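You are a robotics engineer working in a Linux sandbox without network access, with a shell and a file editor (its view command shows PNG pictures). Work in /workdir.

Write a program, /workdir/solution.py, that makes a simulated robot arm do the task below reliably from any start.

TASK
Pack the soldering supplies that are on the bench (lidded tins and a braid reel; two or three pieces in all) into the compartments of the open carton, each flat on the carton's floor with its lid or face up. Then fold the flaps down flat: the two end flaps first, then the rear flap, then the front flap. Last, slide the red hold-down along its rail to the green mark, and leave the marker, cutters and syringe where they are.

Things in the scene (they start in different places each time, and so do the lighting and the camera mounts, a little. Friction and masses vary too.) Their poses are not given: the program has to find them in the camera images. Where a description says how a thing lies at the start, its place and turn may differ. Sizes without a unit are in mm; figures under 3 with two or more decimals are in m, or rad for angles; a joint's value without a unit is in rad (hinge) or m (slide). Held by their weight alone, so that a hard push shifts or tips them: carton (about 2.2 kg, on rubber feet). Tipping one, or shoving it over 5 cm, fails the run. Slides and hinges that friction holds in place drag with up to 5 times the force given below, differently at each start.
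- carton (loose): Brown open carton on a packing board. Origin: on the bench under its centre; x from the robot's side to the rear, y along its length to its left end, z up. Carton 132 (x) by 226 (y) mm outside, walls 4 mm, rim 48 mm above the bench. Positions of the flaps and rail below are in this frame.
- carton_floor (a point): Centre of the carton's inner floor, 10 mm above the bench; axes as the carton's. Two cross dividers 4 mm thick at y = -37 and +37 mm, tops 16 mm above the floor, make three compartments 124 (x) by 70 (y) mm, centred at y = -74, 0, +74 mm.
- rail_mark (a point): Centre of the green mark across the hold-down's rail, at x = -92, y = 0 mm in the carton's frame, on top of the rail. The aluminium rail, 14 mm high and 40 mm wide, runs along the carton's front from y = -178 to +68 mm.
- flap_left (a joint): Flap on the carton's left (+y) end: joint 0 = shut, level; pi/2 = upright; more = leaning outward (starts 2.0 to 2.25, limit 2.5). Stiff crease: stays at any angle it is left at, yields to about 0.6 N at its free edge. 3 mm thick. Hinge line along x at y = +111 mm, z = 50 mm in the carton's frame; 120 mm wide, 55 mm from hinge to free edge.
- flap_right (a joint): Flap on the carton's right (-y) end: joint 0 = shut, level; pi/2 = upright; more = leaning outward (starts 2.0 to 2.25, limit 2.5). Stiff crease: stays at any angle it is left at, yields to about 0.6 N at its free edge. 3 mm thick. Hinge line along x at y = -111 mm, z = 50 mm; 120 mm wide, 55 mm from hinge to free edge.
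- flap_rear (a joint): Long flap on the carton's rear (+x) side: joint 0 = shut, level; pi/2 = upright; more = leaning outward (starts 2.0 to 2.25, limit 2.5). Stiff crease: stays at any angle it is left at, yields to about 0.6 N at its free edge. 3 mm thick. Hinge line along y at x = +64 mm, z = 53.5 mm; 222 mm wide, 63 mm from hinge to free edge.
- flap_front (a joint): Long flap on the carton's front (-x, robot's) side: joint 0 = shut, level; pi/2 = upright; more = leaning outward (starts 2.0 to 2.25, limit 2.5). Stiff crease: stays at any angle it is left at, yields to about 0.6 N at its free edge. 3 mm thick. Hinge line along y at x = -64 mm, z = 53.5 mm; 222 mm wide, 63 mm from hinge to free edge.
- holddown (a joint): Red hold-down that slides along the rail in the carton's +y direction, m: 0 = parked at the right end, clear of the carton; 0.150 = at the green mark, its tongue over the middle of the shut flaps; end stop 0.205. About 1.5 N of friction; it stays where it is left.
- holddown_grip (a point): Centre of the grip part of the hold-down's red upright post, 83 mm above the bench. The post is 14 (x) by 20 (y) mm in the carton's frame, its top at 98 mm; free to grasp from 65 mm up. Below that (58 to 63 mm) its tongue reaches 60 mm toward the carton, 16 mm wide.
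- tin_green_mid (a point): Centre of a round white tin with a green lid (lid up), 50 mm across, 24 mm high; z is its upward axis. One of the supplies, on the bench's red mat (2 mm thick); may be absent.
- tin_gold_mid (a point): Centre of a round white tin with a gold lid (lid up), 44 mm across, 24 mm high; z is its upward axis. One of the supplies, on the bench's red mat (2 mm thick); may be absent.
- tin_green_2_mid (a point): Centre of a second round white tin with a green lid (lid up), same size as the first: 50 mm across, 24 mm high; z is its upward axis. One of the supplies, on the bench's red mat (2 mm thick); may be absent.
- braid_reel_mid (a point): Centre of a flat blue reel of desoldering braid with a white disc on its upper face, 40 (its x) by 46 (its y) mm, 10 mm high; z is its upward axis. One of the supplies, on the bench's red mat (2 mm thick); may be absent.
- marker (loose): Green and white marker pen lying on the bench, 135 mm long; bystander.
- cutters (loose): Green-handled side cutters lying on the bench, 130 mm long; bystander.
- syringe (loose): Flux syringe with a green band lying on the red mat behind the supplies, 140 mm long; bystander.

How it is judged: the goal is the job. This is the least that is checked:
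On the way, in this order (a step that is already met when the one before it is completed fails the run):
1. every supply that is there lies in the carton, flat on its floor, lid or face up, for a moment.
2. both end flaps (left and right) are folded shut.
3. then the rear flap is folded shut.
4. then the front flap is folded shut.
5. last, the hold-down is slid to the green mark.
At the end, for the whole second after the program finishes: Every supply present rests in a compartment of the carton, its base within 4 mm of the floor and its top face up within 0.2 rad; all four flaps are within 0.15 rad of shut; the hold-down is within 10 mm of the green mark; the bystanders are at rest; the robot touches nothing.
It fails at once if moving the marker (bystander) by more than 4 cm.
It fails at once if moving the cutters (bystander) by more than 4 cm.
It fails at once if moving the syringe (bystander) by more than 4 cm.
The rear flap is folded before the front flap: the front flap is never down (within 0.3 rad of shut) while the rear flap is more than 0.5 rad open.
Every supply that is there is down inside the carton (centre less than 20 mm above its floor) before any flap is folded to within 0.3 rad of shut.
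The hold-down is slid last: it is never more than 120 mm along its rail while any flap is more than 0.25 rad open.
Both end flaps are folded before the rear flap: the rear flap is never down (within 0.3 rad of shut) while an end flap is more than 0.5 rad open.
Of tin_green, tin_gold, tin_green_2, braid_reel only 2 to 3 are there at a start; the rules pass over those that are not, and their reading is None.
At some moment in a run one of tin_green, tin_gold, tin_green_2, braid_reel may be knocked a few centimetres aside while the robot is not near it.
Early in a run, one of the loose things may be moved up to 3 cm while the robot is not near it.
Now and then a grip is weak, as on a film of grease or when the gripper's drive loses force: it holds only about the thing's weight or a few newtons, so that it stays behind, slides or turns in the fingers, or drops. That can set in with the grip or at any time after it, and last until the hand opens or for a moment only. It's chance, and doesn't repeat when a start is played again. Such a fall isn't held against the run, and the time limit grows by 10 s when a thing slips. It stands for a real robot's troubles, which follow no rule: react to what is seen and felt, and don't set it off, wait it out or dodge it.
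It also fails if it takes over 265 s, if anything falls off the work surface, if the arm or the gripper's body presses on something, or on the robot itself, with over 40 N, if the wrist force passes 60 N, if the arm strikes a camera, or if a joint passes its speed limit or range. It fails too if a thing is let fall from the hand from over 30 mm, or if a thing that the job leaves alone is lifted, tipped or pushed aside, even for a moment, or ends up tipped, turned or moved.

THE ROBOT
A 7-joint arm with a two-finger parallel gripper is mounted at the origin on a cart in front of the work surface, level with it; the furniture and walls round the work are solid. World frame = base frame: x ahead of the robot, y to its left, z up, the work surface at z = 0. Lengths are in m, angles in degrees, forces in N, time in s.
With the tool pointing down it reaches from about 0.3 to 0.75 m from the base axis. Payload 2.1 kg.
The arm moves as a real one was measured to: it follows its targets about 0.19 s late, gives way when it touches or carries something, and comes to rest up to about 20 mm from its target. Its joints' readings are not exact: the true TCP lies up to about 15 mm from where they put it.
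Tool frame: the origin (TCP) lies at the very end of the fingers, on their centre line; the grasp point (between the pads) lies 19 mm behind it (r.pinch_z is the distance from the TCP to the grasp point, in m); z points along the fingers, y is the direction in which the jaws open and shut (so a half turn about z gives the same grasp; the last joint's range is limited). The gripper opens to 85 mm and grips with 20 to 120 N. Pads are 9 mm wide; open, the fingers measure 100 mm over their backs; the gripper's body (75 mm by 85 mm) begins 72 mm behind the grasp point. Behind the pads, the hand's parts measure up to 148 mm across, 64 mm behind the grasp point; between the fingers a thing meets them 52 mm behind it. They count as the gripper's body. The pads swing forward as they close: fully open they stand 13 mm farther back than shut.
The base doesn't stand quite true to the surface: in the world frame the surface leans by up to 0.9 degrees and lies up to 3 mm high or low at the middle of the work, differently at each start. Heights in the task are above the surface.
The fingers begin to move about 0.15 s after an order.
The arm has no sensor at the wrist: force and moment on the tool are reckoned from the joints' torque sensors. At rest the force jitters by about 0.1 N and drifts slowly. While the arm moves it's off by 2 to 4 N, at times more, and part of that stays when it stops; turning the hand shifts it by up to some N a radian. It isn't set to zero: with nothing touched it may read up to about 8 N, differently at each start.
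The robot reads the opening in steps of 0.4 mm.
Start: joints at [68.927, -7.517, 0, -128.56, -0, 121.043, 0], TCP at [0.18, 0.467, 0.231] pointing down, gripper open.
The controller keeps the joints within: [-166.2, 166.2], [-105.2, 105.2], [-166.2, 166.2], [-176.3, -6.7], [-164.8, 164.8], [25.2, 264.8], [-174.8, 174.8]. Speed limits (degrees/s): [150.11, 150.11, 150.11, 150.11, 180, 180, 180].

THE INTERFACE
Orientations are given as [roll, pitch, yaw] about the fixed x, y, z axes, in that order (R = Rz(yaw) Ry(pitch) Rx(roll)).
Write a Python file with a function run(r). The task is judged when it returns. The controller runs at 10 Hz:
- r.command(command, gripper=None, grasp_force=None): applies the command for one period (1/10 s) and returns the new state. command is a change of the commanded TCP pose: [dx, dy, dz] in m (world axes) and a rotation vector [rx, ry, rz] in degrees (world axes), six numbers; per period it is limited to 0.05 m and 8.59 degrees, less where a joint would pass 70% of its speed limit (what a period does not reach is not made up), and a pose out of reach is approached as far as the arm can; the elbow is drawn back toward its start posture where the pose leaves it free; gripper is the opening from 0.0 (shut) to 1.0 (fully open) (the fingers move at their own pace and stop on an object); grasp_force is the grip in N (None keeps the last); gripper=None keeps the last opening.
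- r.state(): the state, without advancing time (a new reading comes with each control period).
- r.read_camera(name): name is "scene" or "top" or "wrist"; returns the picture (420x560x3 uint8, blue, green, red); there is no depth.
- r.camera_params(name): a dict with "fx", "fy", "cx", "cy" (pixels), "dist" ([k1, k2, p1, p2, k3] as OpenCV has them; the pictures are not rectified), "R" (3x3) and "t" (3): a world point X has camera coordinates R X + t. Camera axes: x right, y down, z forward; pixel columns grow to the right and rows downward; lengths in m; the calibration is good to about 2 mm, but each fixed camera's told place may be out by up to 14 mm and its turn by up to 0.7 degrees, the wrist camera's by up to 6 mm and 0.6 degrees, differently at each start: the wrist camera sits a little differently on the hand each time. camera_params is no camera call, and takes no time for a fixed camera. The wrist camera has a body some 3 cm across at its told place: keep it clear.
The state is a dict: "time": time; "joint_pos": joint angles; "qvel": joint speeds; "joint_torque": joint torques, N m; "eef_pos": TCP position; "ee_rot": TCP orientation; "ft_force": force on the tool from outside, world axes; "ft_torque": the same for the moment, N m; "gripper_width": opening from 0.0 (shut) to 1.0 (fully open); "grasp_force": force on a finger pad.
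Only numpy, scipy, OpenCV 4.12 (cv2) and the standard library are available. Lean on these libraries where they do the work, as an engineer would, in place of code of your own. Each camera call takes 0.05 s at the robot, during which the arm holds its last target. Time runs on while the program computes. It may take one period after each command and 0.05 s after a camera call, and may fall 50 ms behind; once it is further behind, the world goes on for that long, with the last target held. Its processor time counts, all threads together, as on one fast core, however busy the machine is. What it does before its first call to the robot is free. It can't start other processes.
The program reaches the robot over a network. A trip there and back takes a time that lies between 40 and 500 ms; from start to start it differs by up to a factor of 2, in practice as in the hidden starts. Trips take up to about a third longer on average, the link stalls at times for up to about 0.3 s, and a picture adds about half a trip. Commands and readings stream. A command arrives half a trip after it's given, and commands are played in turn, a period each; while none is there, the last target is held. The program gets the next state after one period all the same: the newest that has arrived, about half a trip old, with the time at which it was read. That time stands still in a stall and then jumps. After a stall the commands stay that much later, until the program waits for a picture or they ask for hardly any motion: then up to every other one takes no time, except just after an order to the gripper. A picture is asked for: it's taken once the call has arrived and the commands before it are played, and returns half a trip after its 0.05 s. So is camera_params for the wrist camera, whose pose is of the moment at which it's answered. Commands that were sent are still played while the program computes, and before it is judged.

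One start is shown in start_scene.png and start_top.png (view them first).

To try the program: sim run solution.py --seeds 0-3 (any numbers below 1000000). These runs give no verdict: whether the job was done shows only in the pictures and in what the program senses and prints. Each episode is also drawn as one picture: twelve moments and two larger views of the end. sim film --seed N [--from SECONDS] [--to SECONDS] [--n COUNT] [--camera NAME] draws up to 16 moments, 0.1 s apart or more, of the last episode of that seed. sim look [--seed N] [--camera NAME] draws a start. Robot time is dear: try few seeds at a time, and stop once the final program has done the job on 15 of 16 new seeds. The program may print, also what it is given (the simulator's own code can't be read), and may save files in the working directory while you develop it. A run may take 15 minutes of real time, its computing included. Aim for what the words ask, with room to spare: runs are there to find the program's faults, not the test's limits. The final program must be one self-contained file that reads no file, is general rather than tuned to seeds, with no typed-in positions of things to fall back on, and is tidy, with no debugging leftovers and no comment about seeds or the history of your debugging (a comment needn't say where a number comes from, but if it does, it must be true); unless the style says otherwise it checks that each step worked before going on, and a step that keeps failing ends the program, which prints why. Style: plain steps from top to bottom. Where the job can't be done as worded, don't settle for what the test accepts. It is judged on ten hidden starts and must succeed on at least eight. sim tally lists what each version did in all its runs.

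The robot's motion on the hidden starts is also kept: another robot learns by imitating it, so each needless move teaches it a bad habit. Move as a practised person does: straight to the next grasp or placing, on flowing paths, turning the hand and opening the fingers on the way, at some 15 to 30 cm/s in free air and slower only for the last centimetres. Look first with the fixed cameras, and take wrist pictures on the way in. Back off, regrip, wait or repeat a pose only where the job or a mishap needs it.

View /workdir/start_scene.png

View /workdir/start_top.png

```bash
cd /workdir; ls -la; sim --help; sim run --help; sim look --help; sim film --help; nproc; python3 -V
```

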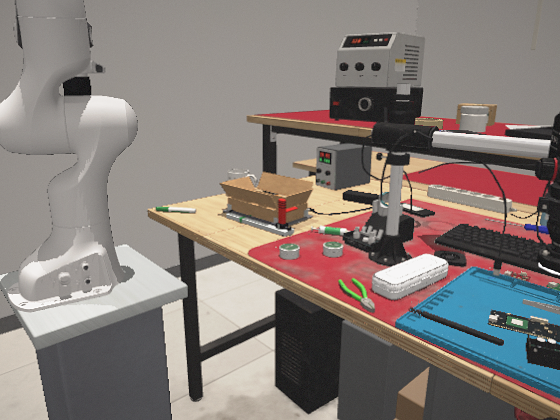

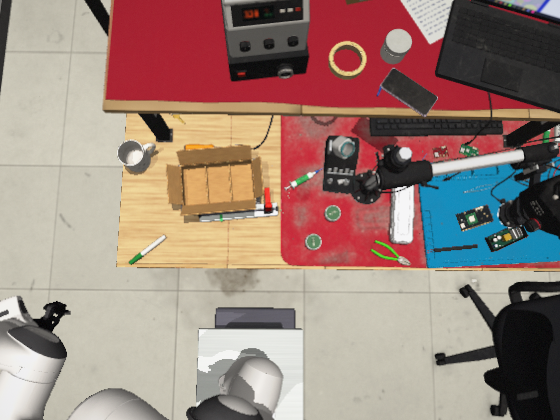

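```text
total 696
drwxr-xr-x  3 agent agent   4096 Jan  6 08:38 .
drwxr-xr-x 23 root  root    4096 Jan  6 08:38 ..
drwxr-xr-x  2 agent agent   4096 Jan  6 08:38 pics
-rw-r--r--  1 agent agent 371032 Jan  1  1970 start_scene.png
-rw-r--r--  1 agent agent 327076 Jan  1  1970 start_top.png
usage: sim [-h] {run,look,film,tally} ...

positional arguments:
  {run,look,film,tally}

options:
  -h, --help            show this help message and exit
usage: sim run [-h] [--seeds SEEDS] [--film] program

positional arguments:
  program

options:
  -h, --help     show this help message and exit
  --seeds SEEDS
  --film
usage: sim look [-h] [--seed SEED] [--camera CAMERA]

options:
  -h, --help       show this help message and exit
  --seed SEED
  --camera CAMERA
usage: sim film [-h] [--seed SEED] [--from START] [--to STOP] [--n N]
                [--camera CAMERA]

options:
  -h, --help       show this help message and exit
  --seed SEED
  --from START
  --to STOP
  --n N
  --camera CAMERA
4
Python 3.13.15
```

```bash
cd /workdir; for s in 0 1 2 3 4 5; do sim look --seed $s --camera top; done; sim look --seed 0 --camera wrist; sim look --seed 0; ls -la pics; sim tally; python3 -c "import cv2,scipy,numpy;print(cv2.__version__,scipy.__version__,numpy.__version__)"; pip list 2>/dev/null
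```

```text
picture: /workdir/pics/look_1.png
picture: /workdir/pics/look_2.png
picture: /workdir/pics/look_3.png
picture: /workdir/pics/look_4.png
picture: /workdir/pics/look_5.png
picture: /workdir/pics/look_6.png
picture: /workdir/pics/look_7.png
picture: /workdir/pics/look_8.png
total 2620
drwxr-xr-x 2 agent agent   4096 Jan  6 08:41 .
drwxr-xr-x 3 agent agent   4096 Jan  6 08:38 ..
-rw-r--r-- 1 agent agent 318770 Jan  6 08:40 look_1.png
-rw-r--r-- 1 agent agent 320600 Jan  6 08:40 look_2.png
-rw-r--r-- 1 agent agent 325231 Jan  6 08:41 look_3.png
-rw-r--r-- 1 agent agent 321781 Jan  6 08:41 look_4.png
-rw-r--r-- 1 agent agent 323491 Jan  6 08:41 look_5.png
-rw-r--r-- 1 agent agent 327868 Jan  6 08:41 look_6.png
-rw-r--r-- 1 agent agent 366431 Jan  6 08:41 look_7.png
-rw-r--r-- 1 agent agent 353347 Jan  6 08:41 look_8.png
no runs yet
4.12.0 1.16.1 2.3.5
```

```bash
cd /workdir; python3 -c "
import cv2,numpy as np
ims=[cv2.resize(cv2.imread(f'pics/look_{i}.png')[100:290,100:430],None,fx=2.6,fy=2.6,interpolation=cv2.INTER_CUBIC) for i in range(1,7)]
cv2.imwrite('m.png',np.vstack([np.hstack(ims[i:i+2]) for i in (0,2,4)]))
"
```

View /workdir/m.png

View /workdir/pics/look_7.png

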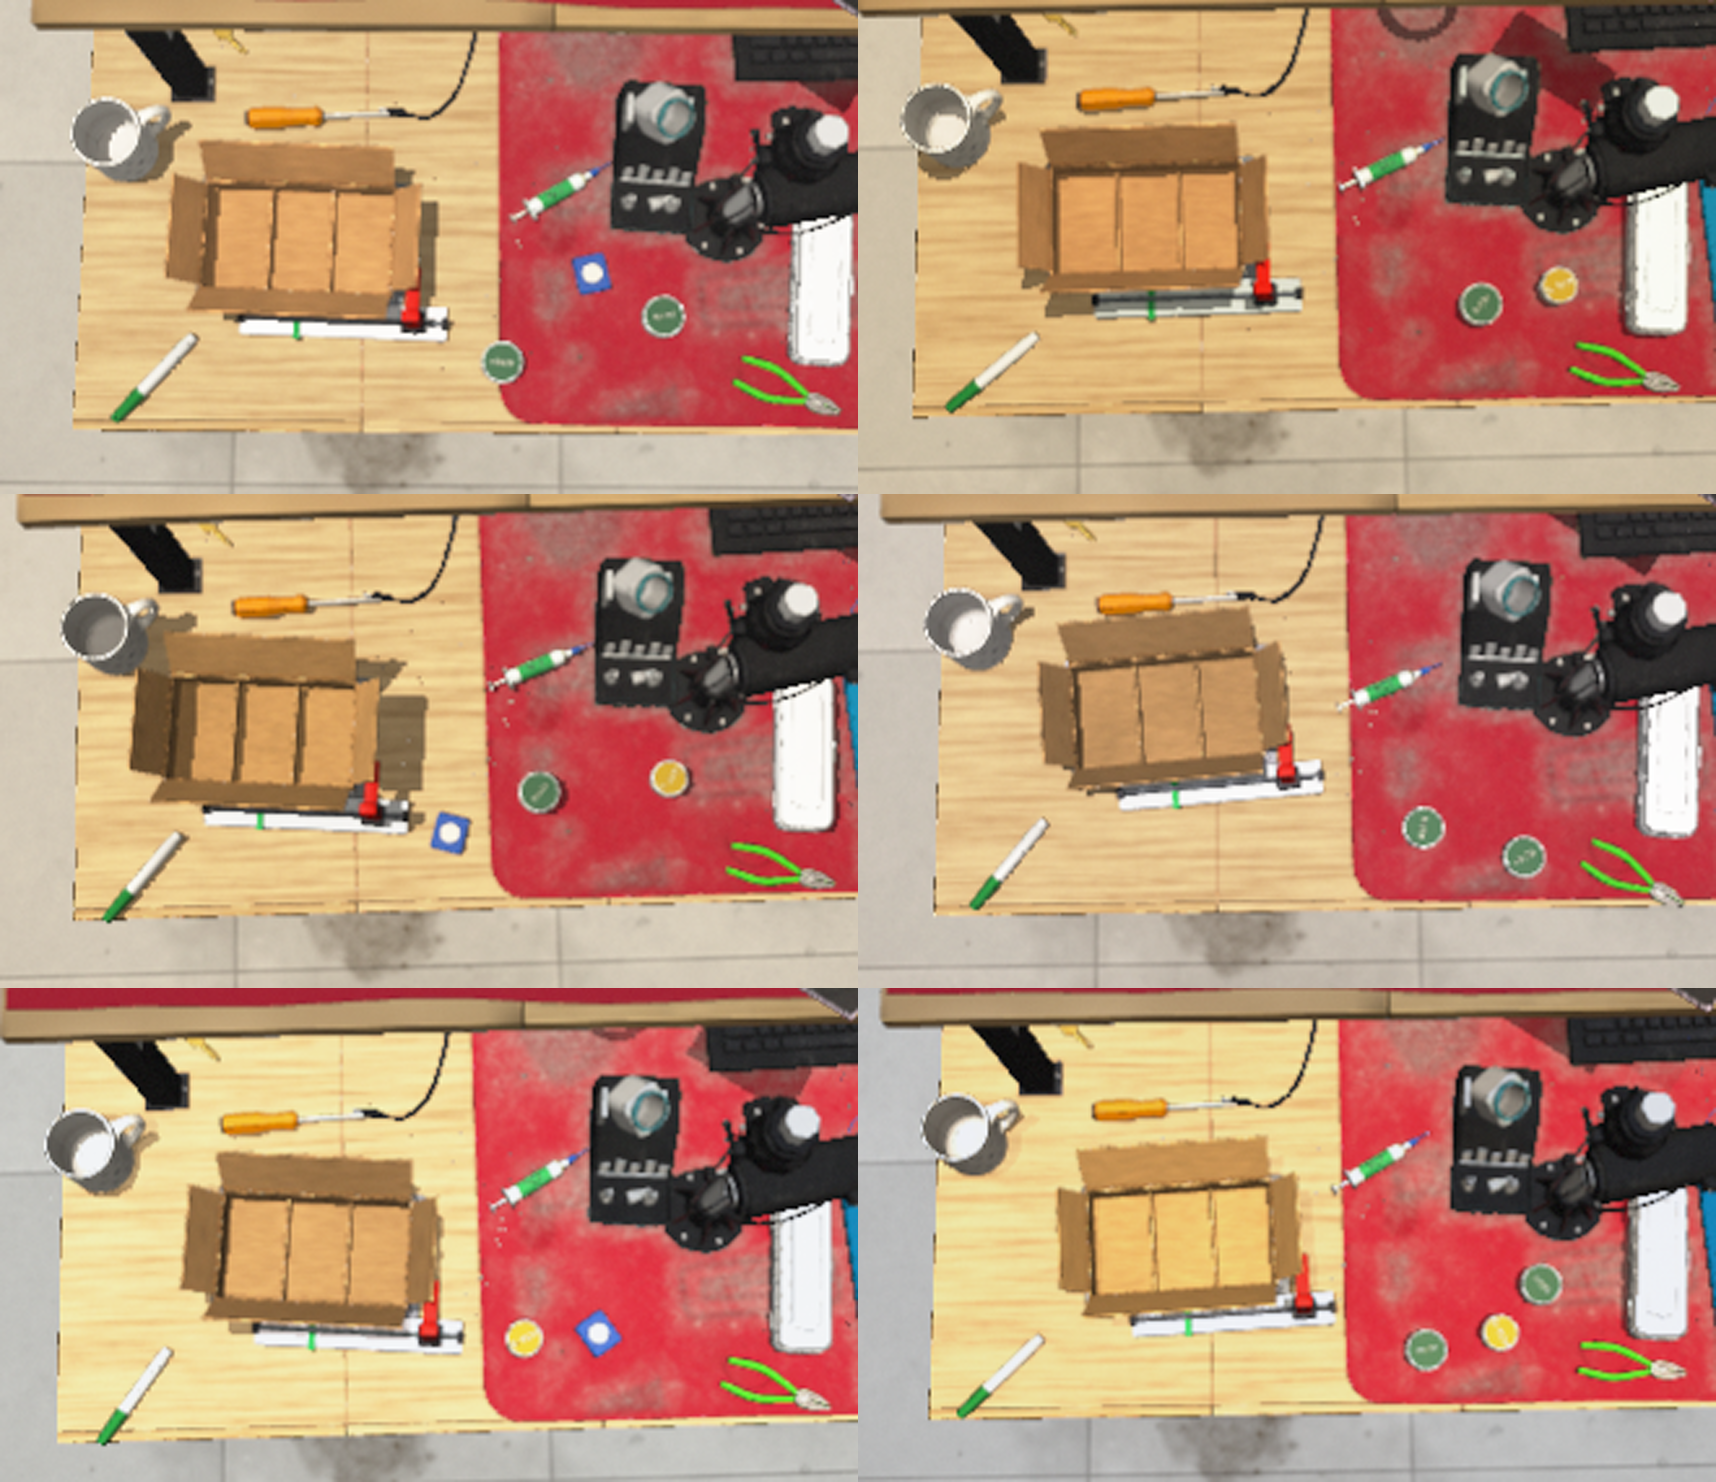

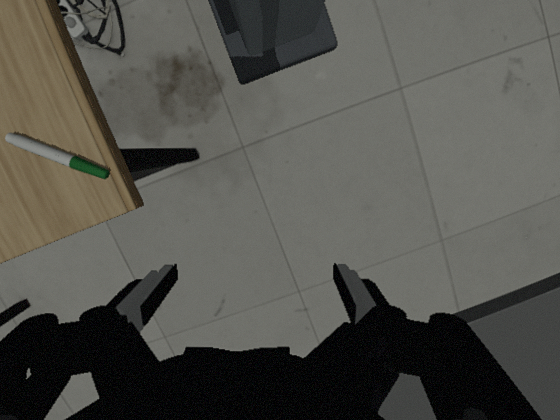

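```bash
cd /workdir; mkdir -p d; cat > probe.py <<'E'
import numpy as np, cv2, pickle, time
def run(r):
    s=r.state(); print(s); print(r.pinch_z, [a for a in dir(r) if not a.startswith('_')])
    out={}
    for c in ('top','scene','wrist'):
        p=r.camera_params(c); print(c,p, r.state()['time']); out[c]=(p,r.read_camera(c)); print(r.state()['time'])
    out['s']=s
    pickle.dump(out,open('d/p_%d.pkl'%(time.time()*1000),'wb'))
E
sim run probe.py --seeds 0; ls d pics
```

```text
seed 0: ran (1.67 s)
  peaks (forces smoothed over 0.04 s; joint_speed as a share of its limit): {'wrist_N': 0.03, 'joint_speed': 0.0}
  printed:
    {'time': 0.0, 'joint_pos': array([ 6.89263446e+01, -7.13940206e+00,  9.17540636e-04, -1.28539585e+02,
           -4.72482424e-06,  1.21033877e+02,  9.13071002e-04]), 'qvel': array([-0.04249421, -0.03951238, -0.03937967, -0.01790527,  0.01985549,
            0.07008304,  0.011076  ]), 'joint_torque': array([  0.50392489, -28.41097444,   0.32674349,  23.78053165,
             0.89838031,   2.28077092,  -0.03157465]), 'eef_pos': array([0.17956936, 0.46602417, 0.22816993]), 'ee_rot': array([179.99987609,   0.36630534,  68.92634364]), 'ft_force': array([ 1.4986779 ,  1.04504921, -1.63337517]), 'ft_torque': array([ 0.13196465, -0.32488735, -0.08719156]), 'grasp_force': 0.0, 'gripper_width': 0.9988992974238876}
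    0.0187 ['Unreachable', 'camera_params', 'command', 'pinch_z', 'read_camera', 'state']
    top {'fx': 443.6378706491545, 'fy': 443.6378706491545, 'cx': 275.12232291578874, 'cy': 205.86920530102716, 'dist': array([-0.01989841,  0.        ,  0.        ,  0.        ,  0.        ]), 'R': array([[-0.00305429, -0.99997149, -0.00690604],
           [-0.99050548,  0.00397441, -0.1374158 ],
           [ 0.13743933,  0.00642077, -0.99048938]]), 't': array([-0.0344633 ,  0.5221488 ,  1.32691962])} 0.0
    0.0917
    scene {'fx': 442.702192334237, 'fy': 442.702192334237, 'cx': 280.97106489655056, 'cy': 211.20626286494868, 'dist': array([-0.01963063,  0.        ,  0.        ,  0.        ,  0.        ]), 'R': array([[ 0.75224338, -0.65748383, -0.04295248],
           [-0.20090965, -0.16680374, -0.96530401],
           [ 0.62750714,  0.73477311, -0.25757185]]), 't': array([-0.41221238,  0.17035396,  0.97437182])} 0.0917
    0.2083
    wrist {'fx': 308.7533559295429, 'fy': 308.7533559295429, 'cx': 278.62486106159946, 'cy': 214.54720965890496, 'dist': array([-0.06654404,  0.        ,  0.        ,  0.        ,  0.        ]), 'R': array([[-0.93326695,  0.35918197,  0.00105444],
           [ 0.34976746,  0.9081295 ,  0.23013809],
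           [ 0.08170388,  0.21514908, -0.97315741]]), 't': array([-0.01681757, -0.51339397,  0.29010998])} 0.2417
    0.3583
1 run
d:
p_1799224893215.pkl

pics:
look_1.png
look_2.png
look_3.png
look_4.png
look_5.png
look_6.png
look_7.png
look_8.png
```

```bash
cd /workdir; cat > t.py <<'E'
import pickle,glob,numpy as np,cv2
from scipy.spatial.transform import Rotation as Ro
np.set_printoptions(precision=4,suppress=True)
o=pickle.load(open(glob.glob('d/p_*')[0],'rb'))
s=o['s'];R=Ro.from_euler('xyz',s['ee_rot'],degrees=True).as_matrix()
for c in('top','scene','wrist'):
    p=o[c][0];C=-p['R'].T@p['t'];print(c,C)
print(R.T@(C-s['eef_pos']));print(R.T@p['R'].T)
def bp(p,uv,z):
    K=np.array([[p['fx'],0,p['cx']],[0,p['fy'],p['cy']],[0,0,1]])
    n=cv2.undistortPoints(np.array([[uv]],float),K,p['dist'])[0,0]
    d=p['R'].T@[*n,1];C=-p['R'].T@p['t'];return C+d*(z-C[2])/d[2]
# ortho
p=o['top'][0];im=o['top'][1]
xs=np.arange(.85,.25,-.0007);ys=np.arange(.45,-.5,-.0007)
X,Y=np.meshgrid(xs,ys,indexing='ij');P=np.stack([X,Y,0*X],-1).reshape(-1,3)
K=np.array([[p['fx'],0,p['cx']],[0,p['fy'],p['cy']],[0,0,1]])
uv=cv2.projectPoints(P,cv2.Rodrigues(p['R'])[0],p['t'],K,p['dist'])[0].reshape(*X.shape,2).astype('f')
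w=cv2.remap(im,uv,None,cv2.INTER_CUBIC)
for x in np.arange(.3,.85,.1):
    r=int((.85-x)/.0007);cv2.line(w,(0,r),(2000,r),(255,255,0));cv2.putText(w,'%.1f'%x,(0,r),0,.6,(0,0,0),2)
for y in np.arange(-.4,.45,.1):
    c=int((.45-y)/.0007);cv2.line(w,(c,0),(c,2000),(255,255,0));cv2.putText(w,'%.1f'%y,(c,850),0,.6,(0,0,0),2)
cv2.imwrite('m.png',w)
cv2.imwrite('m2.png',cv2.resize(o['scene'][1][60:340,130:500],None,fx=4,fy=4,interpolation=cv2.INTER_CUBIC))
E
python3 t.py
```

View /workdir/m.png

View /workdir/m2.png

```text
top [ 0.3347 -0.0451  1.3858]
scene [-0.2671 -0.9585  0.3977]
wrist [0.1402 0.4099 0.4005]
[-0.0677 -0.0166 -0.1719]
[[-0.0004  0.9717  0.2364]
 [-1.     -0.0002 -0.0011]
 [-0.0011 -0.2364  0.9717]]
```

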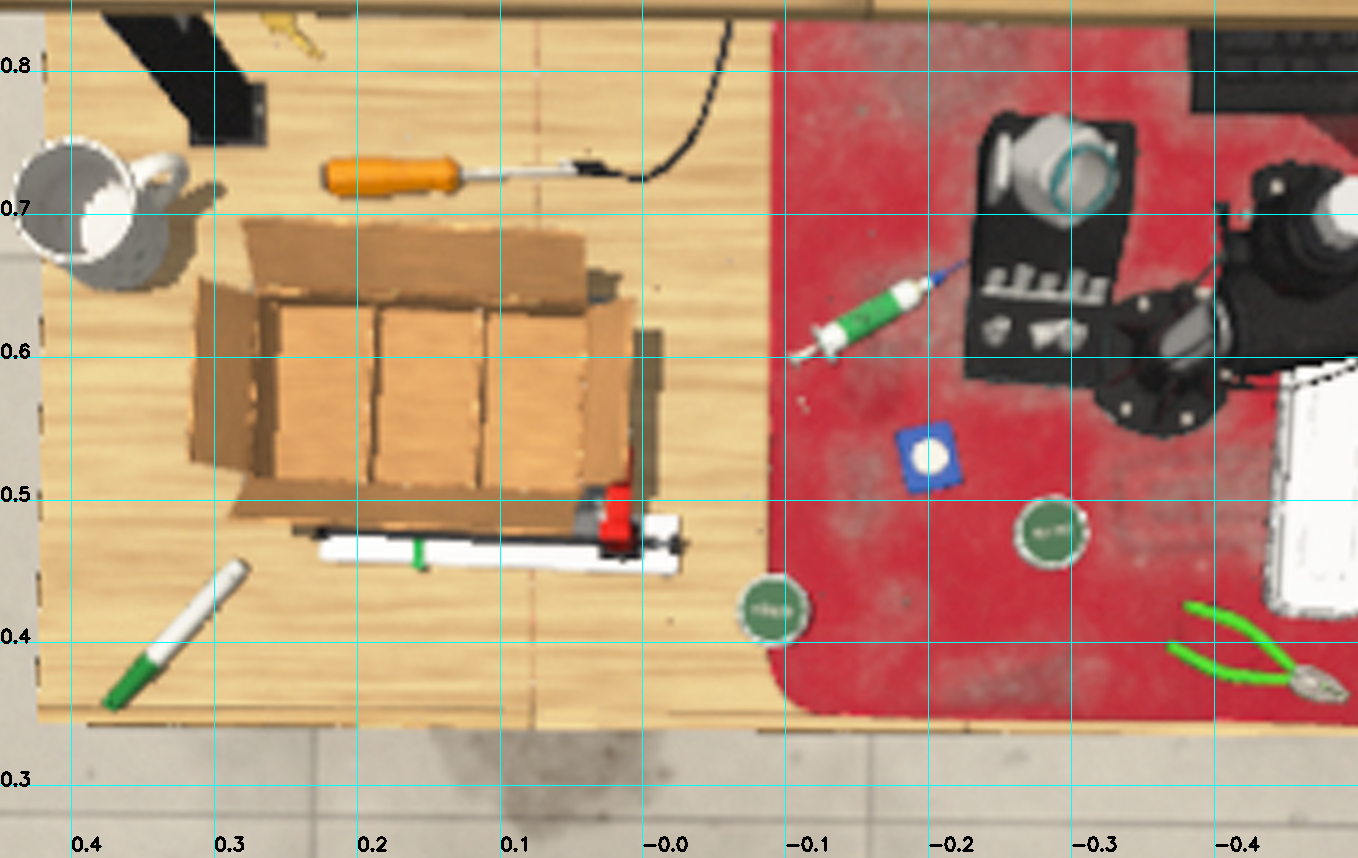

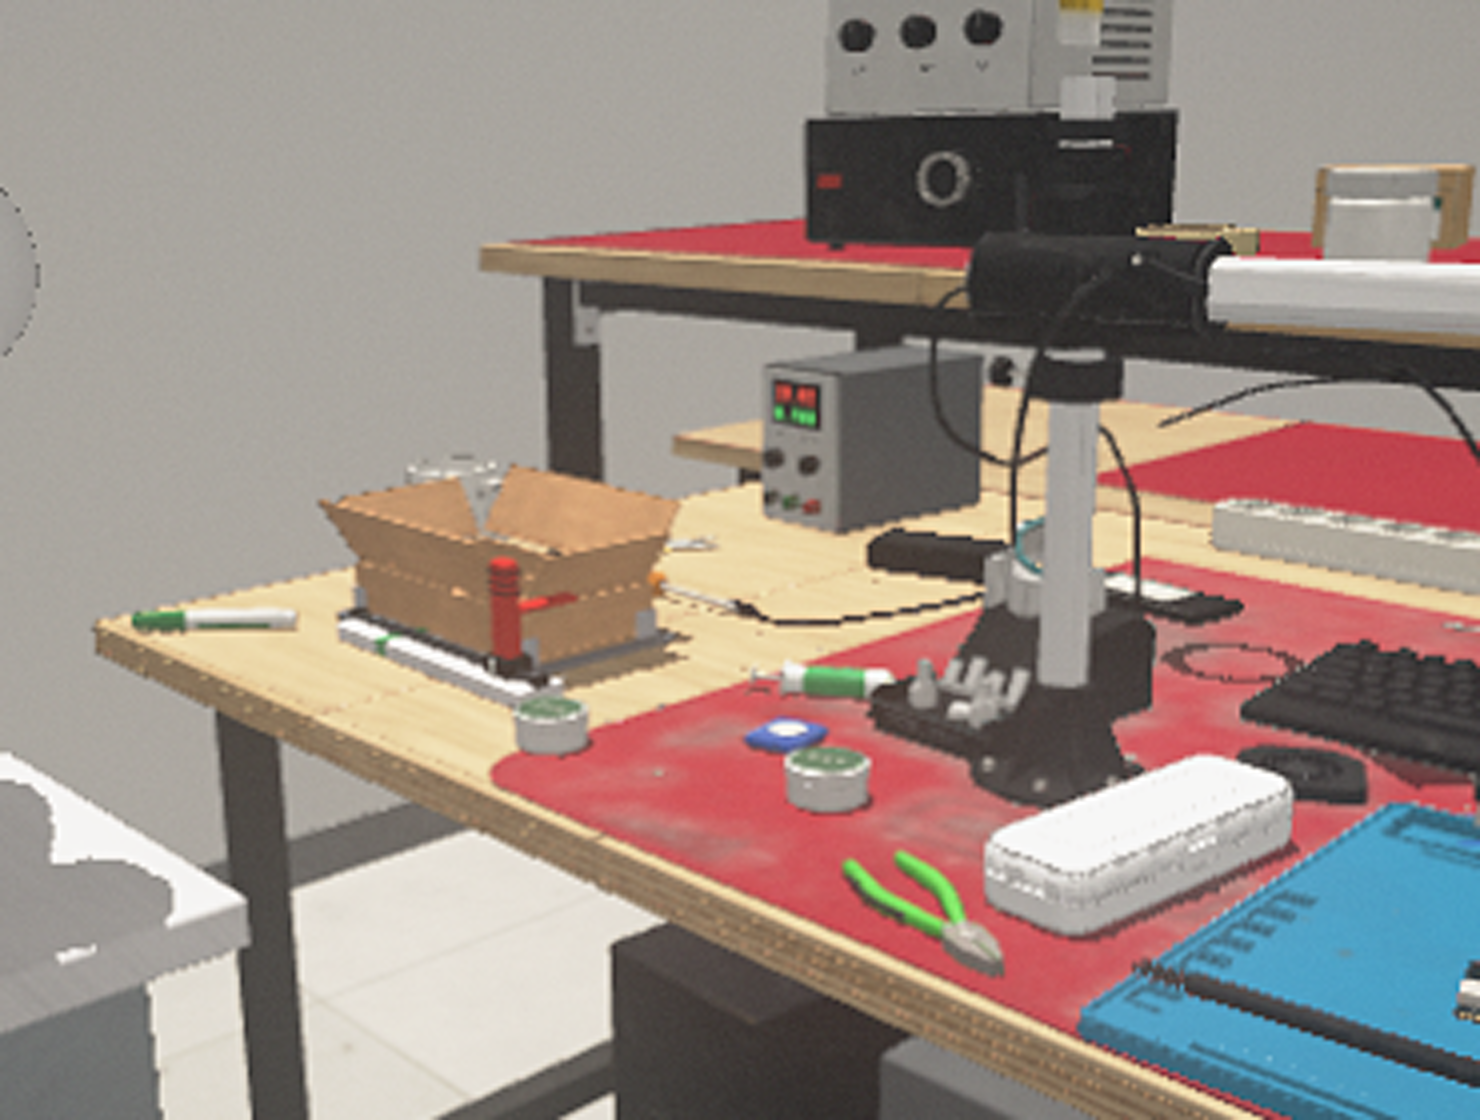

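```bash
cd /workdir; cat > probe.py <<'E'
import numpy as np, cv2, pickle, time
from scipy.spatial.transform import Rotation as Ro
def run(r):
    s=r.state(); log=[]; pics=[]
    P=np.array(s['eef_pos']); Q=Ro.from_euler('xyz',s['ee_rot'],degrees=True)
    def step(p,q,g=None):
        nonlocal P,Q
        s=r.command([*(p-P),*(q*Q.inv()).as_rotvec(degrees=True)],g); P,Q=p,q
        log.append((P.copy(),Q.as_quat(),s)); return s
    def go(p,yaw,v=.2,g=None,w=8):
        p=np.array(p);p0,q0=P.copy(),Q; q=Ro.from_euler('xyz',[180,0,yaw],degrees=True); rv=(q*q0.inv()).as_rotvec()
        n=int(max(np.linalg.norm(p-p0)/v,np.linalg.norm(rv)/.8,.3)*10)+1
        for i in range(1,n+1):
            u=.5-.5*np.cos(np.pi*i/n); step(p0+u*(p-p0),Ro.from_rotvec(rv*u)*q0,g)
        for i in range(w): s=step(P,Q)
        if w: print(round(s['time'],2),p,((s['eef_pos']-P)*1000).round(1),(Ro.from_euler('xyz',s['ee_rot'],degrees=True)*Q.inv()).as_rotvec(degrees=True).round(2),s['ft_force'].round(1))
    def pic(c='wrist'):
        t0=r.state()['time'];im=r.read_camera(c); s=r.state(); pics.append((c,im,r.camera_params(c),s)); print('pic',len(pics)-1,t0,s['time'],r.state()['time'])
    pic('top');pic('scene');pic()
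    go([.5,.2,.2],70);pic()
    go([.57,.15,.16],90);pic()
    go([.57,.15,.10],90,g=.6);pic()
    for d in ([.003,0,0],[.006,0,0],[.009,0,0],[.006,0,0],[.003,0,0],[0,0,0],[0,.003,0],[0,.006,0],[0,.009,0],[0,0,0]):
        go(np.array([.57,.15,.10])+d,90,w=5)
    go([.55,.15,.16],0,g=0);pic();pic('scene');pic('top')
    go([.50,-.18,.12],45,g=1);pic()
    go([.47,-.27,.08],60,g=1);pic()
    go([.42,-.18,.08],60,g=0);pic()
    go([.42,-.18,.03],60)
    f0=r.state()['ft_force'][2]
    for i in range(60):
        s=step(P+[0,0,-.0015],Q)
        if s['ft_force'][2]-f0>14: break
    go(P,60);pic()
    go([.42,-.18,.08],60,g=1)
    pickle.dump((log,pics),open('d/probe.pkl','wb'))
E
sim run probe.py --seeds 0; cat > t.py <<'E'
import pickle,numpy as np,cv2
np.set_printoptions(precision=1,suppress=True,linewidth=200)
log,pics=pickle.load(open('d/probe.pkl','rb'))
for i,(P,q,s) in enumerate(log):
    if i<75 or i>len(log)-75:print(i,'%.2f'%s['time'],P*1000,(s['eef_pos']-P)*1000,s['ft_force'],'%.2f'%s['gripper_width'])
w=[p[1] for p in pics if p[0]=='wrist']
cv2.imwrite('m.png',np.vstack([np.hstack(w[i:i+3]) for i in (0,3,6)]))
E
python3 t.py
```

View /workdir/m.png

```text
seed 0: ran (32.66 s)
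  peaks (forces smoothed over 0.04 s; joint_speed as a share of its limit): {'wrist_N': 25.52, 'joint_speed': 0.43}
  printed:
    pic 0 0.0 0.0917 0.0917
    pic 1 0.0917 0.2083 0.2083
    pic 2 0.2083 0.3167 0.3583
    3.26 [0.5 0.2 0.2] [-6.3 -2.9 -1.9] [-0.56  0.22 -0.89] [ 1.6  1.2 -3. ]
    pic 3 3.2583 3.375 3.4167
    4.72 [0.57 0.15 0.16] [-6.  -0.3 -3.7] [-0.32  0.75 -1.03] [-1.1  1.1 -2.8]
    pic 4 4.7167 4.8333 4.875
    6.08 [0.57 0.15 0.1 ] [-3.6 -0.6 -6.4] [-0.52  1.16 -1.05] [-1.2  1.  -2.2]
    pic 5 6.075 6.1917 6.2333
    7.13 [0.573 0.15  0.1  ] [-5.6  1.  -5.8] [ 0.11  1.18 -1.15] [-1.7  1.5 -2.8]
    8.03 [0.576 0.15  0.1  ] [-6.4  2.  -4.1] [ 0.5   1.04 -1.17] [-0.7  2.  -3.4]
    8.93 [0.579 0.15  0.1  ] [-7.   1.9 -2.4] [ 0.61  0.81 -1.01] [-1.   2.1 -3.3]
    9.83 [0.576 0.15  0.1  ] [-4.3  2.5 -2.5] [ 0.64  0.84 -0.79] [-0.8  1.5 -2.9]
    10.73 [0.573 0.15  0.1  ] [-1.5  3.1 -2.6] [ 0.66  0.86 -0.63] [-0.6  1.4 -2.8]
    11.63 [0.57 0.15 0.1 ] [ 1.1  3.7 -2.8] [ 0.68  0.89 -0.5 ] [-1.   1.3 -2.7]
    12.53 [0.57  0.153 0.1  ] [ 0.4  3.4 -2.8] [ 0.74  0.91 -0.22] [-0.6  1.3 -2.9]
    13.43 [0.57  0.156 0.1  ] [-0.4  3.  -2.9] [0.79 0.93 0.03] [-0.4  0.9 -2.5]
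    14.33 [0.57  0.159 0.1  ] [-1.1  2.4 -2.9] [0.85 0.95 0.26] [-0.8  1.3 -2.3]
    15.23 [0.57 0.15 0.1 ] [ 1.   4.  -2.9] [ 0.79  0.93 -0.39] [-0.9  2.1 -2.3]
    18.03 [0.55 0.15 0.16] [ 9.8  3.7 -6.4] [ 0.57 -0.58  0.81] [ 5.1 -4.3 -3.7]
    pic 6 18.0333 18.15 18.1917
    pic 7 18.1917 18.3 18.3
    pic 8 18.3 18.4083 18.4083
    20.91 [ 0.5  -0.18  0.12] [-5.8  2.9  0. ] [ 0.14  0.98 -0.99] [ 3.7  0.2 -2.5]
    pic 9 20.9083 21.025 21.0583
    22.46 [ 0.47 -0.27  0.08] [-6.7  4.9 -1.8] [ 0.41  1.04 -0.86] [ 1.5  1.7 -1.9]
    pic 10 22.4583 22.575 22.6083
    24.01 [ 0.42 -0.18  0.08] [ 1.3  3.  -3.9] [1.66 0.94 0.64] [ 1.9  0.7 -2.5]
    pic 11 24.0083 24.125 24.1583
    25.36 [ 0.42 -0.18  0.03] [-5.5  3.5 -3.2] [1.04 0.95 0.63] [ 0.3  1.9 -1.8]
    29.76 [ 0.42  -0.18  -0.018] [-5.3  3.1 23.5] [0.95 0.68 0.53] [-5.9  3.7 17.9]
    pic 12 29.7583 29.9333 29.975
    31.27 [ 0.42 -0.18  0.08] [ 5.   1.8 -2.2] [ 0.99 -0.65  0.65] [ 2.4  0.7 -1.3]
seed 0 drawn, picture: /workdir/pics/film_2_0.png
1 run
0 0.46 [181.4 464.5 228. ] [-1.8  1.5  0.2] [ 1.5  0.9 -1.6] 1.00
1 0.56 [186.7 460.1 227.5] [-7.1  5.9  0.6] [ 1.4  0.9 -1.6] 1.00
2 0.66 [195.4 452.9 226.8] [-15.4  13.    1.4] [ 1.   1.2 -1.3] 1.00
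3 0.76 [207.4 442.9 225.7] [-24.6  21.4   2. ] [ 0.4  1.7 -1.8] 1.00
4 0.86 [222.3 430.5 224.4] [-33.   29.5   1.7] [ 0.6  1.7 -1. ] 1.00
5 0.96 [239.9 415.9 222.9] [-39.3  36.6   0.7] [ 0.6  2.  -1.9] 1.00
6 1.06 [259.7 399.5 221.1] [-44.   41.9  -0.1] [ 0.9  2.7 -2.1] 1.00
7 1.16 [281.3 381.6 219.2] [-47.1  45.5  -0.1] [ 0.7  1.9 -2.3] 1.00
8 1.26 [304.1 362.6 217.2] [-49.4  48.1   0.6] [ 1.3  1.6 -1.5] 1.00
9 1.36 [327.8 343.  215.1] [-51.   49.5   1.4] [-0.1  2.1 -1.5] 1.00
10 1.46 [351.8 323.1 213. ] [-52.1  49.8   2.1] [ 1.2  2.3 -2.4] 1.00
11 1.56 [375.4 303.4 211. ] [-52.4  49.1   2.5] [-0.1  2.5 -2.4] 1.00
12 1.66 [398.3 284.4 208.9] [-52.6  47.    3.6] [ 2.   3.2 -3.5] 1.00
13 1.76 [419.9 266.5 207. ] [-52.7  43.6   5.1] [ 1.4  3.  -3.8] 1.00
14 1.86 [439.7 250.1 205.3] [-52.6  38.8   5.2] [ 1.5  1.6 -2.4] 1.00
15 1.96 [457.2 235.5 203.8] [-51.2  33.2   4.4] [ 1.6  2.5 -3. ] 1.00
16 2.06 [472.2 223.1 202.4] [-47.5  27.4   3.8] [ 0.9  2.4 -3.6] 1.00
17 2.16 [484.1 213.2 201.4] [-41.7  21.2   3.2] [ 0.6  2.7 -4.3] 1.00
18 2.26 [492.9 205.9 200.6] [-35.   15.1   2.5] [-0.5  2.3 -2.8] 1.00
19 2.36 [498.2 201.5 200.2] [-27.4   9.4   1.5] [-0.1  2.  -3.7] 1.00
20 2.46 [500. 200. 200.] [-19.1   3.5   0.3] [ 0.1  2.1 -3.2] 1.00
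21 2.56 [500. 200. 200.] [-11.9  -1.7  -0.9] [ 0.7  1.5 -2.9] 1.00
22 2.66 [500. 200. 200.] [-7.7 -4.5 -1.8] [ 1.2  1.4 -3. ] 1.00
23 2.76 [500. 200. 200.] [-6.2 -4.9 -2.1] [ 0.9  1.4 -3.2] 1.00
24 2.86 [500. 200. 200.] [-6.1 -4.  -2.1] [ 0.6  1.2 -3. ] 1.00
25 2.96 [500. 200. 200.] [-6.3 -3.1 -1.9] [ 1.2  1.2 -2.9] 1.00
26 3.06 [500. 200. 200.] [-6.4 -2.7 -1.9] [ 1.4  1.1 -3.2] 1.00
27 3.16 [500. 200. 200.] [-6.4 -2.8 -1.9] [ 1.5  1.1 -3.3] 1.00
28 3.26 [500. 200. 200.] [-6.3 -2.9 -1.9] [ 1.6  1.2 -3. ] 1.00
29 3.52 [506.7 195.2 196.2] [-12.9   1.7   1.9] [ 1.3  1.2 -3. ] 1.00
30 3.62 [524.2 182.7 186.2] [-30.1  13.7  11.8] [ 0.8  1.3 -3.3] 1.00
31 3.72 [545.8 167.3 173.8] [-48.3  26.   22.8] [-0.5  2.6 -2.9] 1.00
32 3.82 [563.3 154.8 163.8] [-55.2  30.1  28.2] [-0.3  1.8 -1.6] 1.00
33 3.92 [570. 150. 160.] [-45.1  21.2  23.2] [-1.2  2.6 -1.8] 1.00
34 4.02 [570. 150. 160.] [-27.4   5.7  11.9] [-1.4  3.  -1.5] 1.00
35 4.12 [570. 150. 160.] [-14.9  -5.8   1.7] [ 0.1  1.  -2.4] 1.00
36 4.22 [570. 150. 160.] [-9.2 -9.6 -4.3] [-0.1  2.  -2.4] 1.00
37 4.32 [570. 150. 160.] [-7.4 -7.1 -5.8] [-0.4  1.9 -3.1] 1.00
38 4.42 [570. 150. 160.] [-6.9 -3.1 -4.7] [-1.5  1.7 -3.5] 1.00
39 4.52 [570. 150. 160.] [-6.4 -0.7 -3.9] [-1.1  1.2 -3. ] 1.00
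40 4.62 [570. 150. 160.] [-6.1 -0.1 -3.7] [-1.2  1.  -3. ] 1.00
41 4.72 [570. 150. 160.] [-6.  -0.3 -3.7] [-1.1  1.1 -2.8] 1.00
42 4.97 [570.  150.  151.2] [-6.  -0.5  4.8] [-1.3  1.2 -3.1] 1.00
43 5.08 [570. 150. 130.] [-6.1 -0.4 25.8] [-1.1  1.  -2.6] 0.99
44 5.17 [570.  150.  108.8] [-5.3  0.  44.4] [-2.   0.8 -0.5] 0.83
45 5.28 [570. 150. 100.] [-3.5  0.1 42.2] [-1.4  0.9 -0. ] 0.65
46 5.38 [570. 150. 100.] [-3.3 -0.6 23.4] [-1.3  2.2 -1.4] 0.60
47 5.47 [570. 150. 100.] [-4.  -1.4  5.7] [-1.3  1.2 -2.6] 0.60
48 5.58 [570. 150. 100.] [-4.3 -1.7 -4.1] [-0.8  1.1 -3.1] 0.60
49 5.67 [570. 150. 100.] [-4.3 -1.5 -6.2] [-1.4  1.  -2. ] 0.60
50 5.78 [570. 150. 100.] [-3.8 -1.3 -6.1] [-1.3  0.9 -1.9] 0.60
51 5.88 [570. 150. 100.] [-3.6 -1.1 -6.2] [-1.2  0.9 -2. ] 0.60
52 5.97 [570. 150. 100.] [-3.6 -0.9 -6.3] [-1.2  0.8 -2. ] 0.60
53 6.08 [570. 150. 100.] [-3.6 -0.6 -6.4] [-1.2  1.  -2.2] 0.60
54 6.33 [570.4 150.  100. ] [-4.2 -0.1 -6.5] [-0.9  0.9 -2.5] 0.60
55 6.43 [571.5 150.  100. ] [-5.3 -0.1 -6.6] [-1.   0.9 -2.4] 0.60
56 6.53 [572.6 150.  100. ] [-6.3  0.1 -6.6] [-1.   0.8 -2.3] 0.60
57 6.63 [573. 150. 100.] [-6.7  0.2 -6.6] [-1.1  1.  -2.4] 0.60
58 6.73 [573. 150. 100.] [-6.2  0.3 -6.3] [-1.   1.2 -2.6] 0.60
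59 6.83 [573. 150. 100.] [-5.8  0.4 -5.9] [-1.5  1.4 -2.8] 0.60
60 6.93 [573. 150. 100.] [-5.6  0.6 -5.8] [-1.4  1.5 -2.7] 0.60
61 7.03 [573. 150. 100.] [-5.5  0.8 -5.8] [-1.5  1.2 -3. ] 0.60
62 7.13 [573. 150. 100.] [-5.6  1.  -5.8] [-1.7  1.5 -2.8] 0.60
63 7.23 [573.4 150.  100. ] [-6.1  1.2 -5.9] [-1.4  1.6 -2.8] 0.60
64 7.33 [574.5 150.  100. ] [-7.2  1.4 -5.9] [-1.5  1.4 -3. ] 0.60
65 7.43 [575.6 150.  100. ] [-8.1  1.6 -5.7] [-1.3  1.2 -3. ] 0.60
66 7.53 [576. 150. 100.] [-7.9  1.7 -5.3] [-1.   1.5 -3.1] 0.60
67 7.63 [576. 150. 100.] [-7.2  1.8 -4.7] [-1.   1.8 -3.3] 0.60
68 7.73 [576. 150. 100.] [-6.6  1.9 -4.3] [-0.8  2.1 -3.4] 0.60
69 7.83 [576. 150. 100.] [-6.4  1.9 -4.1] [-0.8  2.1 -3.3] 0.60
70 7.93 [576. 150. 100.] [-6.4  2.  -4.1] [-0.6  2.1 -3.5] 0.60
71 8.03 [576. 150. 100.] [-6.4  2.  -4.1] [-0.7  2.  -3.4] 0.60
72 8.13 [576.4 150.  100. ] [-6.9  2.  -4.2] [-0.5  2.1 -3.5] 0.60
73 8.23 [577.5 150.  100. ] [-7.9  2.  -4.2] [-0.6  2.1 -3.3] 0.60
74 8.33 [578.6 150.  100. ] [-8.8  2.  -4. ] [-0.7  1.8 -3.1] 0.60
220 23.61 [ 420. -180.   80.] [ 1.5  2.9 -4. ] [ 1.8  0.6 -2.5] 0.00
221 23.71 [ 420. -180.   80.] [ 1.3  3.  -3.8] [ 2.1  0.7 -2.6] 0.00
222 23.81 [ 420. -180.   80.] [ 1.3  3.  -3.9] [ 1.9  0.6 -2.5] 0.00
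223 23.91 [ 420. -180.   80.] [ 1.2  3.1 -3.9] [ 2.1  0.5 -2.5] 0.00
224 24.01 [ 420. -180.   80.] [ 1.3  3.  -3.9] [ 1.9  0.7 -2.5] 0.00
225 24.26 [ 420.  -180.    72.7] [1.3 3.  3.4] [ 2.1  0.5 -2.8] 0.00
226 24.36 [ 420. -180.   55.] [ 1.3  3.  20.8] [ 2.4  0.5 -2.2] 0.00
227 24.46 [ 420.  -180.    37.3] [ 1.   2.9 36.2] [ 1.4  0.3 -0.9] 0.00
228 24.56 [ 420. -180.   30.] [-0.1  2.7 35.1] [1.1 2.3 0. ] 0.00
229 24.66 [ 420. -180.   30.] [-2.2  2.7 21. ] [ 0.6  2.4 -0.5] 0.00
230 24.76 [ 420. -180.   30.] [-4.3  3.1  7.4] [-0.3  2.3 -2.2] 0.00
231 24.86 [ 420. -180.   30.] [-5.7  3.5 -0.9] [ 0.6  2.  -2.2] 0.00
232 24.96 [ 420. -180.   30.] [-6.1  3.7 -3.4] [ 0.1  2.  -1.9] 0.00
233 25.06 [ 420. -180.   30.] [-5.8  3.6 -3.3] [ 0.3  1.7 -1.3] 0.00
234 25.16 [ 420. -180.   30.] [-5.6  3.5 -3.2] [ 0.2  1.8 -1.6] 0.00
235 25.26 [ 420. -180.   30.] [-5.5  3.5 -3.2] [ 0.2  1.9 -1.8] 0.00
236 25.36 [ 420. -180.   30.] [-5.5  3.5 -3.2] [ 0.3  1.9 -1.8] 0.00
237 25.46 [ 420.  -180.    28.5] [-5.5  3.5 -1.7] [ 0.1  1.9 -1.8] 0.00
238 25.56 [ 420. -180.   27.] [-5.5  3.6 -0.2] [ 0.1  1.9 -1.8] 0.00
239 25.66 [ 420.  -180.    25.5] [-5.2  3.5  1.4] [ 0.3  1.9 -1.7] 0.00
240 25.76 [ 420. -180.   24.] [-4.9  3.4  2.9] [ 0.2  1.9 -1.5] 0.00
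241 25.86 [ 420.  -180.    22.5] [-4.7  3.3  4.4] [-0.1  2.  -1.3] 0.00
242 25.96 [ 420. -180.   21.] [-4.5  3.2  5.2] [ 0.2  1.5 -1.1] 0.00
243 26.06 [ 420.  -180.    19.5] [-4.5  3.2  5.5] [ 0.3  1.7 -0.5] 0.00
244 26.16 [ 420. -180.   18.] [-4.6  3.1  5.4] [ 0.7  1.2 -1. ] 0.00
245 26.26 [ 420.  -180.    16.5] [-4.7  3.1  5.2] [ 0.5  1.2 -1. ] 0.00
246 26.36 [ 420. -180.   15.] [-4.8  3.2  5. ] [ 0.4  1.  -1.4] 0.00
247 26.46 [ 420.  -180.    13.5] [-4.9  3.2  4.9] [ 0.2  0.8 -1.2] 0.00
248 26.56 [ 420. -180.   12.] [-4.9  3.2  4.9] [ 0.2  0.9 -1.1] 0.00
249 26.66 [ 420.  -180.    10.5] [-5.   3.1  5. ] [-0.   0.7 -1.3] 0.00
250 26.76 [ 420. -180.    9.] [-5.1  3.1  5. ] [ 0.3  0.2 -1.6] 0.00
251 26.86 [ 420.  -180.     7.5] [-5.1  3.1  5. ] [ 0.1 -0.  -1.5] 0.00
252 26.92 [ 420. -180.    6.] [-5.2  3.1  5.7] [ 0.2 -0.  -1.5] 0.00
253 26.92 [ 420.  -180.     4.5] [-5.2  3.1  7.2] [ 0.2 -0.  -1.5] 0.00
254 27.16 [ 420. -180.    3.] [-5.4  3.2  5.1] [ 0.8  0.3 -1.8] 0.00
255 27.26 [ 420.  -180.     1.5] [-5.6  3.2  5.7] [ 1.1  0.7 -1.9] 0.00
256 27.36 [ 420. -180.   -0.] [-5.6  3.2  6.7] [ 1.   0.5 -1.9] 0.00
257 27.46 [ 420.  -180.    -1.5] [-5.5  3.2  7.4] [ 1.1  0.7 -1.3] 0.00
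258 27.56 [ 420. -180.   -3.] [-5.4  3.1  8.7] [-0.9  1.5  3.3] -0.00
259 27.66 [ 420.  -180.    -4.5] [-5.4  3.1 10.2] [-0.8  1.6  3.7] -0.00
260 27.76 [ 420. -180.   -6.] [-5.4  3.1 11.7] [-0.9  1.6  3.5] -0.00
261 27.86 [ 420.  -180.    -7.5] [-5.4  3.1 13.2] [-1.3  1.7  4.6] -0.00
262 27.96 [ 420. -180.   -9.] [-5.4  3.1 14.7] [-1.8  1.9  5.9] -0.00
263 28.06 [ 420.  -180.   -10.5] [-5.4  3.1 16.2] [-2.1  2.1  7.3] -0.00
264 28.16 [ 420. -180.  -12.] [-5.4  3.1 17.6] [-2.7  2.3  8.4] -0.00
265 28.26 [ 420.  -180.   -13.5] [-5.4  3.1 19.1] [-3.2  2.6  9.6] -0.00
266 28.36 [ 420. -180.  -15.] [-5.3  3.1 20.6] [-3.5  2.7 11. ] -0.00
267 28.46 [ 420.  -180.   -16.5] [-5.3  3.1 22.1] [-4.1  3.  12.1] -0.00
268 28.56 [ 420. -180.  -18.] [-5.3  3.1 23.6] [-4.5  3.  13.4] -0.00
269 28.66 [ 420. -180.  -18.] [-5.3  3.1 23.5] [-4.8  3.2 14.7] -0.00
270 28.76 [ 420. -180.  -18.] [-5.3  3.1 23.5] [-5.3  3.5 16.3] -0.00
271 28.86 [ 420. -180.  -18.] [-5.3  3.1 23.5] [-5.8  3.8 17.8] -0.00
272 28.96 [ 420. -180.  -18.] [-5.3  3.1 23.5] [-5.9  3.7 17.9] -0.00
273 29.06 [ 420. -180.  -18.] [-5.3  3.1 23.5] [-5.9  3.8 18. ] -0.00
274 29.16 [ 420. -180.  -18.] [-5.3  3.1 23.5] [-5.8  3.6 18. ] -0.00
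275 29.26 [ 420. -180.  -18.] [-5.3  3.1 23.5] [-5.9  3.8 17.8] -0.00
276 29.36 [ 420. -180.  -18.] [-5.3  3.1 23.5] [-5.8  3.6 17.9] -0.00
277 29.46 [ 420. -180.  -18.] [-5.3  3.1 23.5] [-5.9  3.8 17.9] -0.00
278 29.56 [ 420. -180.  -18.] [-5.3  3.1 23.5] [-6.   3.7 17.9] -0.00
279 29.66 [ 420. -180.  -18.] [-5.3  3.1 23.5] [-5.8  3.6 17.8] -0.00
280 29.76 [ 420. -180.  -18.] [-5.3  3.1 23.5] [-5.9  3.7 17.9] -0.00
281 30.07 [ 420.  -180.    -8.6] [-5.3  3.1 14.1] [-5.8  3.7 18. ] -0.00
282 30.15 [ 420.  -180.    15.9] [ -5.3   3.1 -10.4] [-5.9  3.6 18. ] -0.00
283 30.15 [ 420.  -180.    46.1] [ -5.3   3.1 -40.7] [-5.9  3.6 18. ] -0.00
284 30.38 [ 420.  -180.    70.6] [ -7.3   4.9 -61.7] [ 1.9  1.2 -2.7] 0.35
285 30.48 [ 420. -180.   80.] [ -4.6   3.7 -69.4] [ 1.6  1.  -3.7] 0.52
286 30.57 [ 420. -180.   80.] [ -1.4   2.6 -62.7] [ 1.6  0.4 -4.6] 0.70
287 30.68 [ 420. -180.   80.] [  2.    2.1 -45.7] [ 1.5  1.4 -2.6] 0.87
288 30.77 [ 420. -180.   80.] [  5.6   1.3 -24.2] [ 1.8  1.5 -0.9] 1.00
289 30.88 [ 420. -180.   80.] [ 7.2  1.  -8.1] [1.5 0.9 0.4] 1.00
290 30.98 [ 420. -180.   80.] [ 7.8  0.8 -1. ] [ 1.   0.7 -0.6] 1.00
291 31.07 [ 420. -180.   80.] [ 7.3  0.9 -0.5] [ 1.3  0.6 -1.3] 1.00
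292 31.18 [ 420. -180.   80.] [ 5.9  1.4 -1.5] [ 2.   0.8 -1. ] 1.00
293 31.27 [ 420. -180.   80.] [ 5.   1.8 -2.2] [ 2.4  0.7 -1.3] 1.00
```

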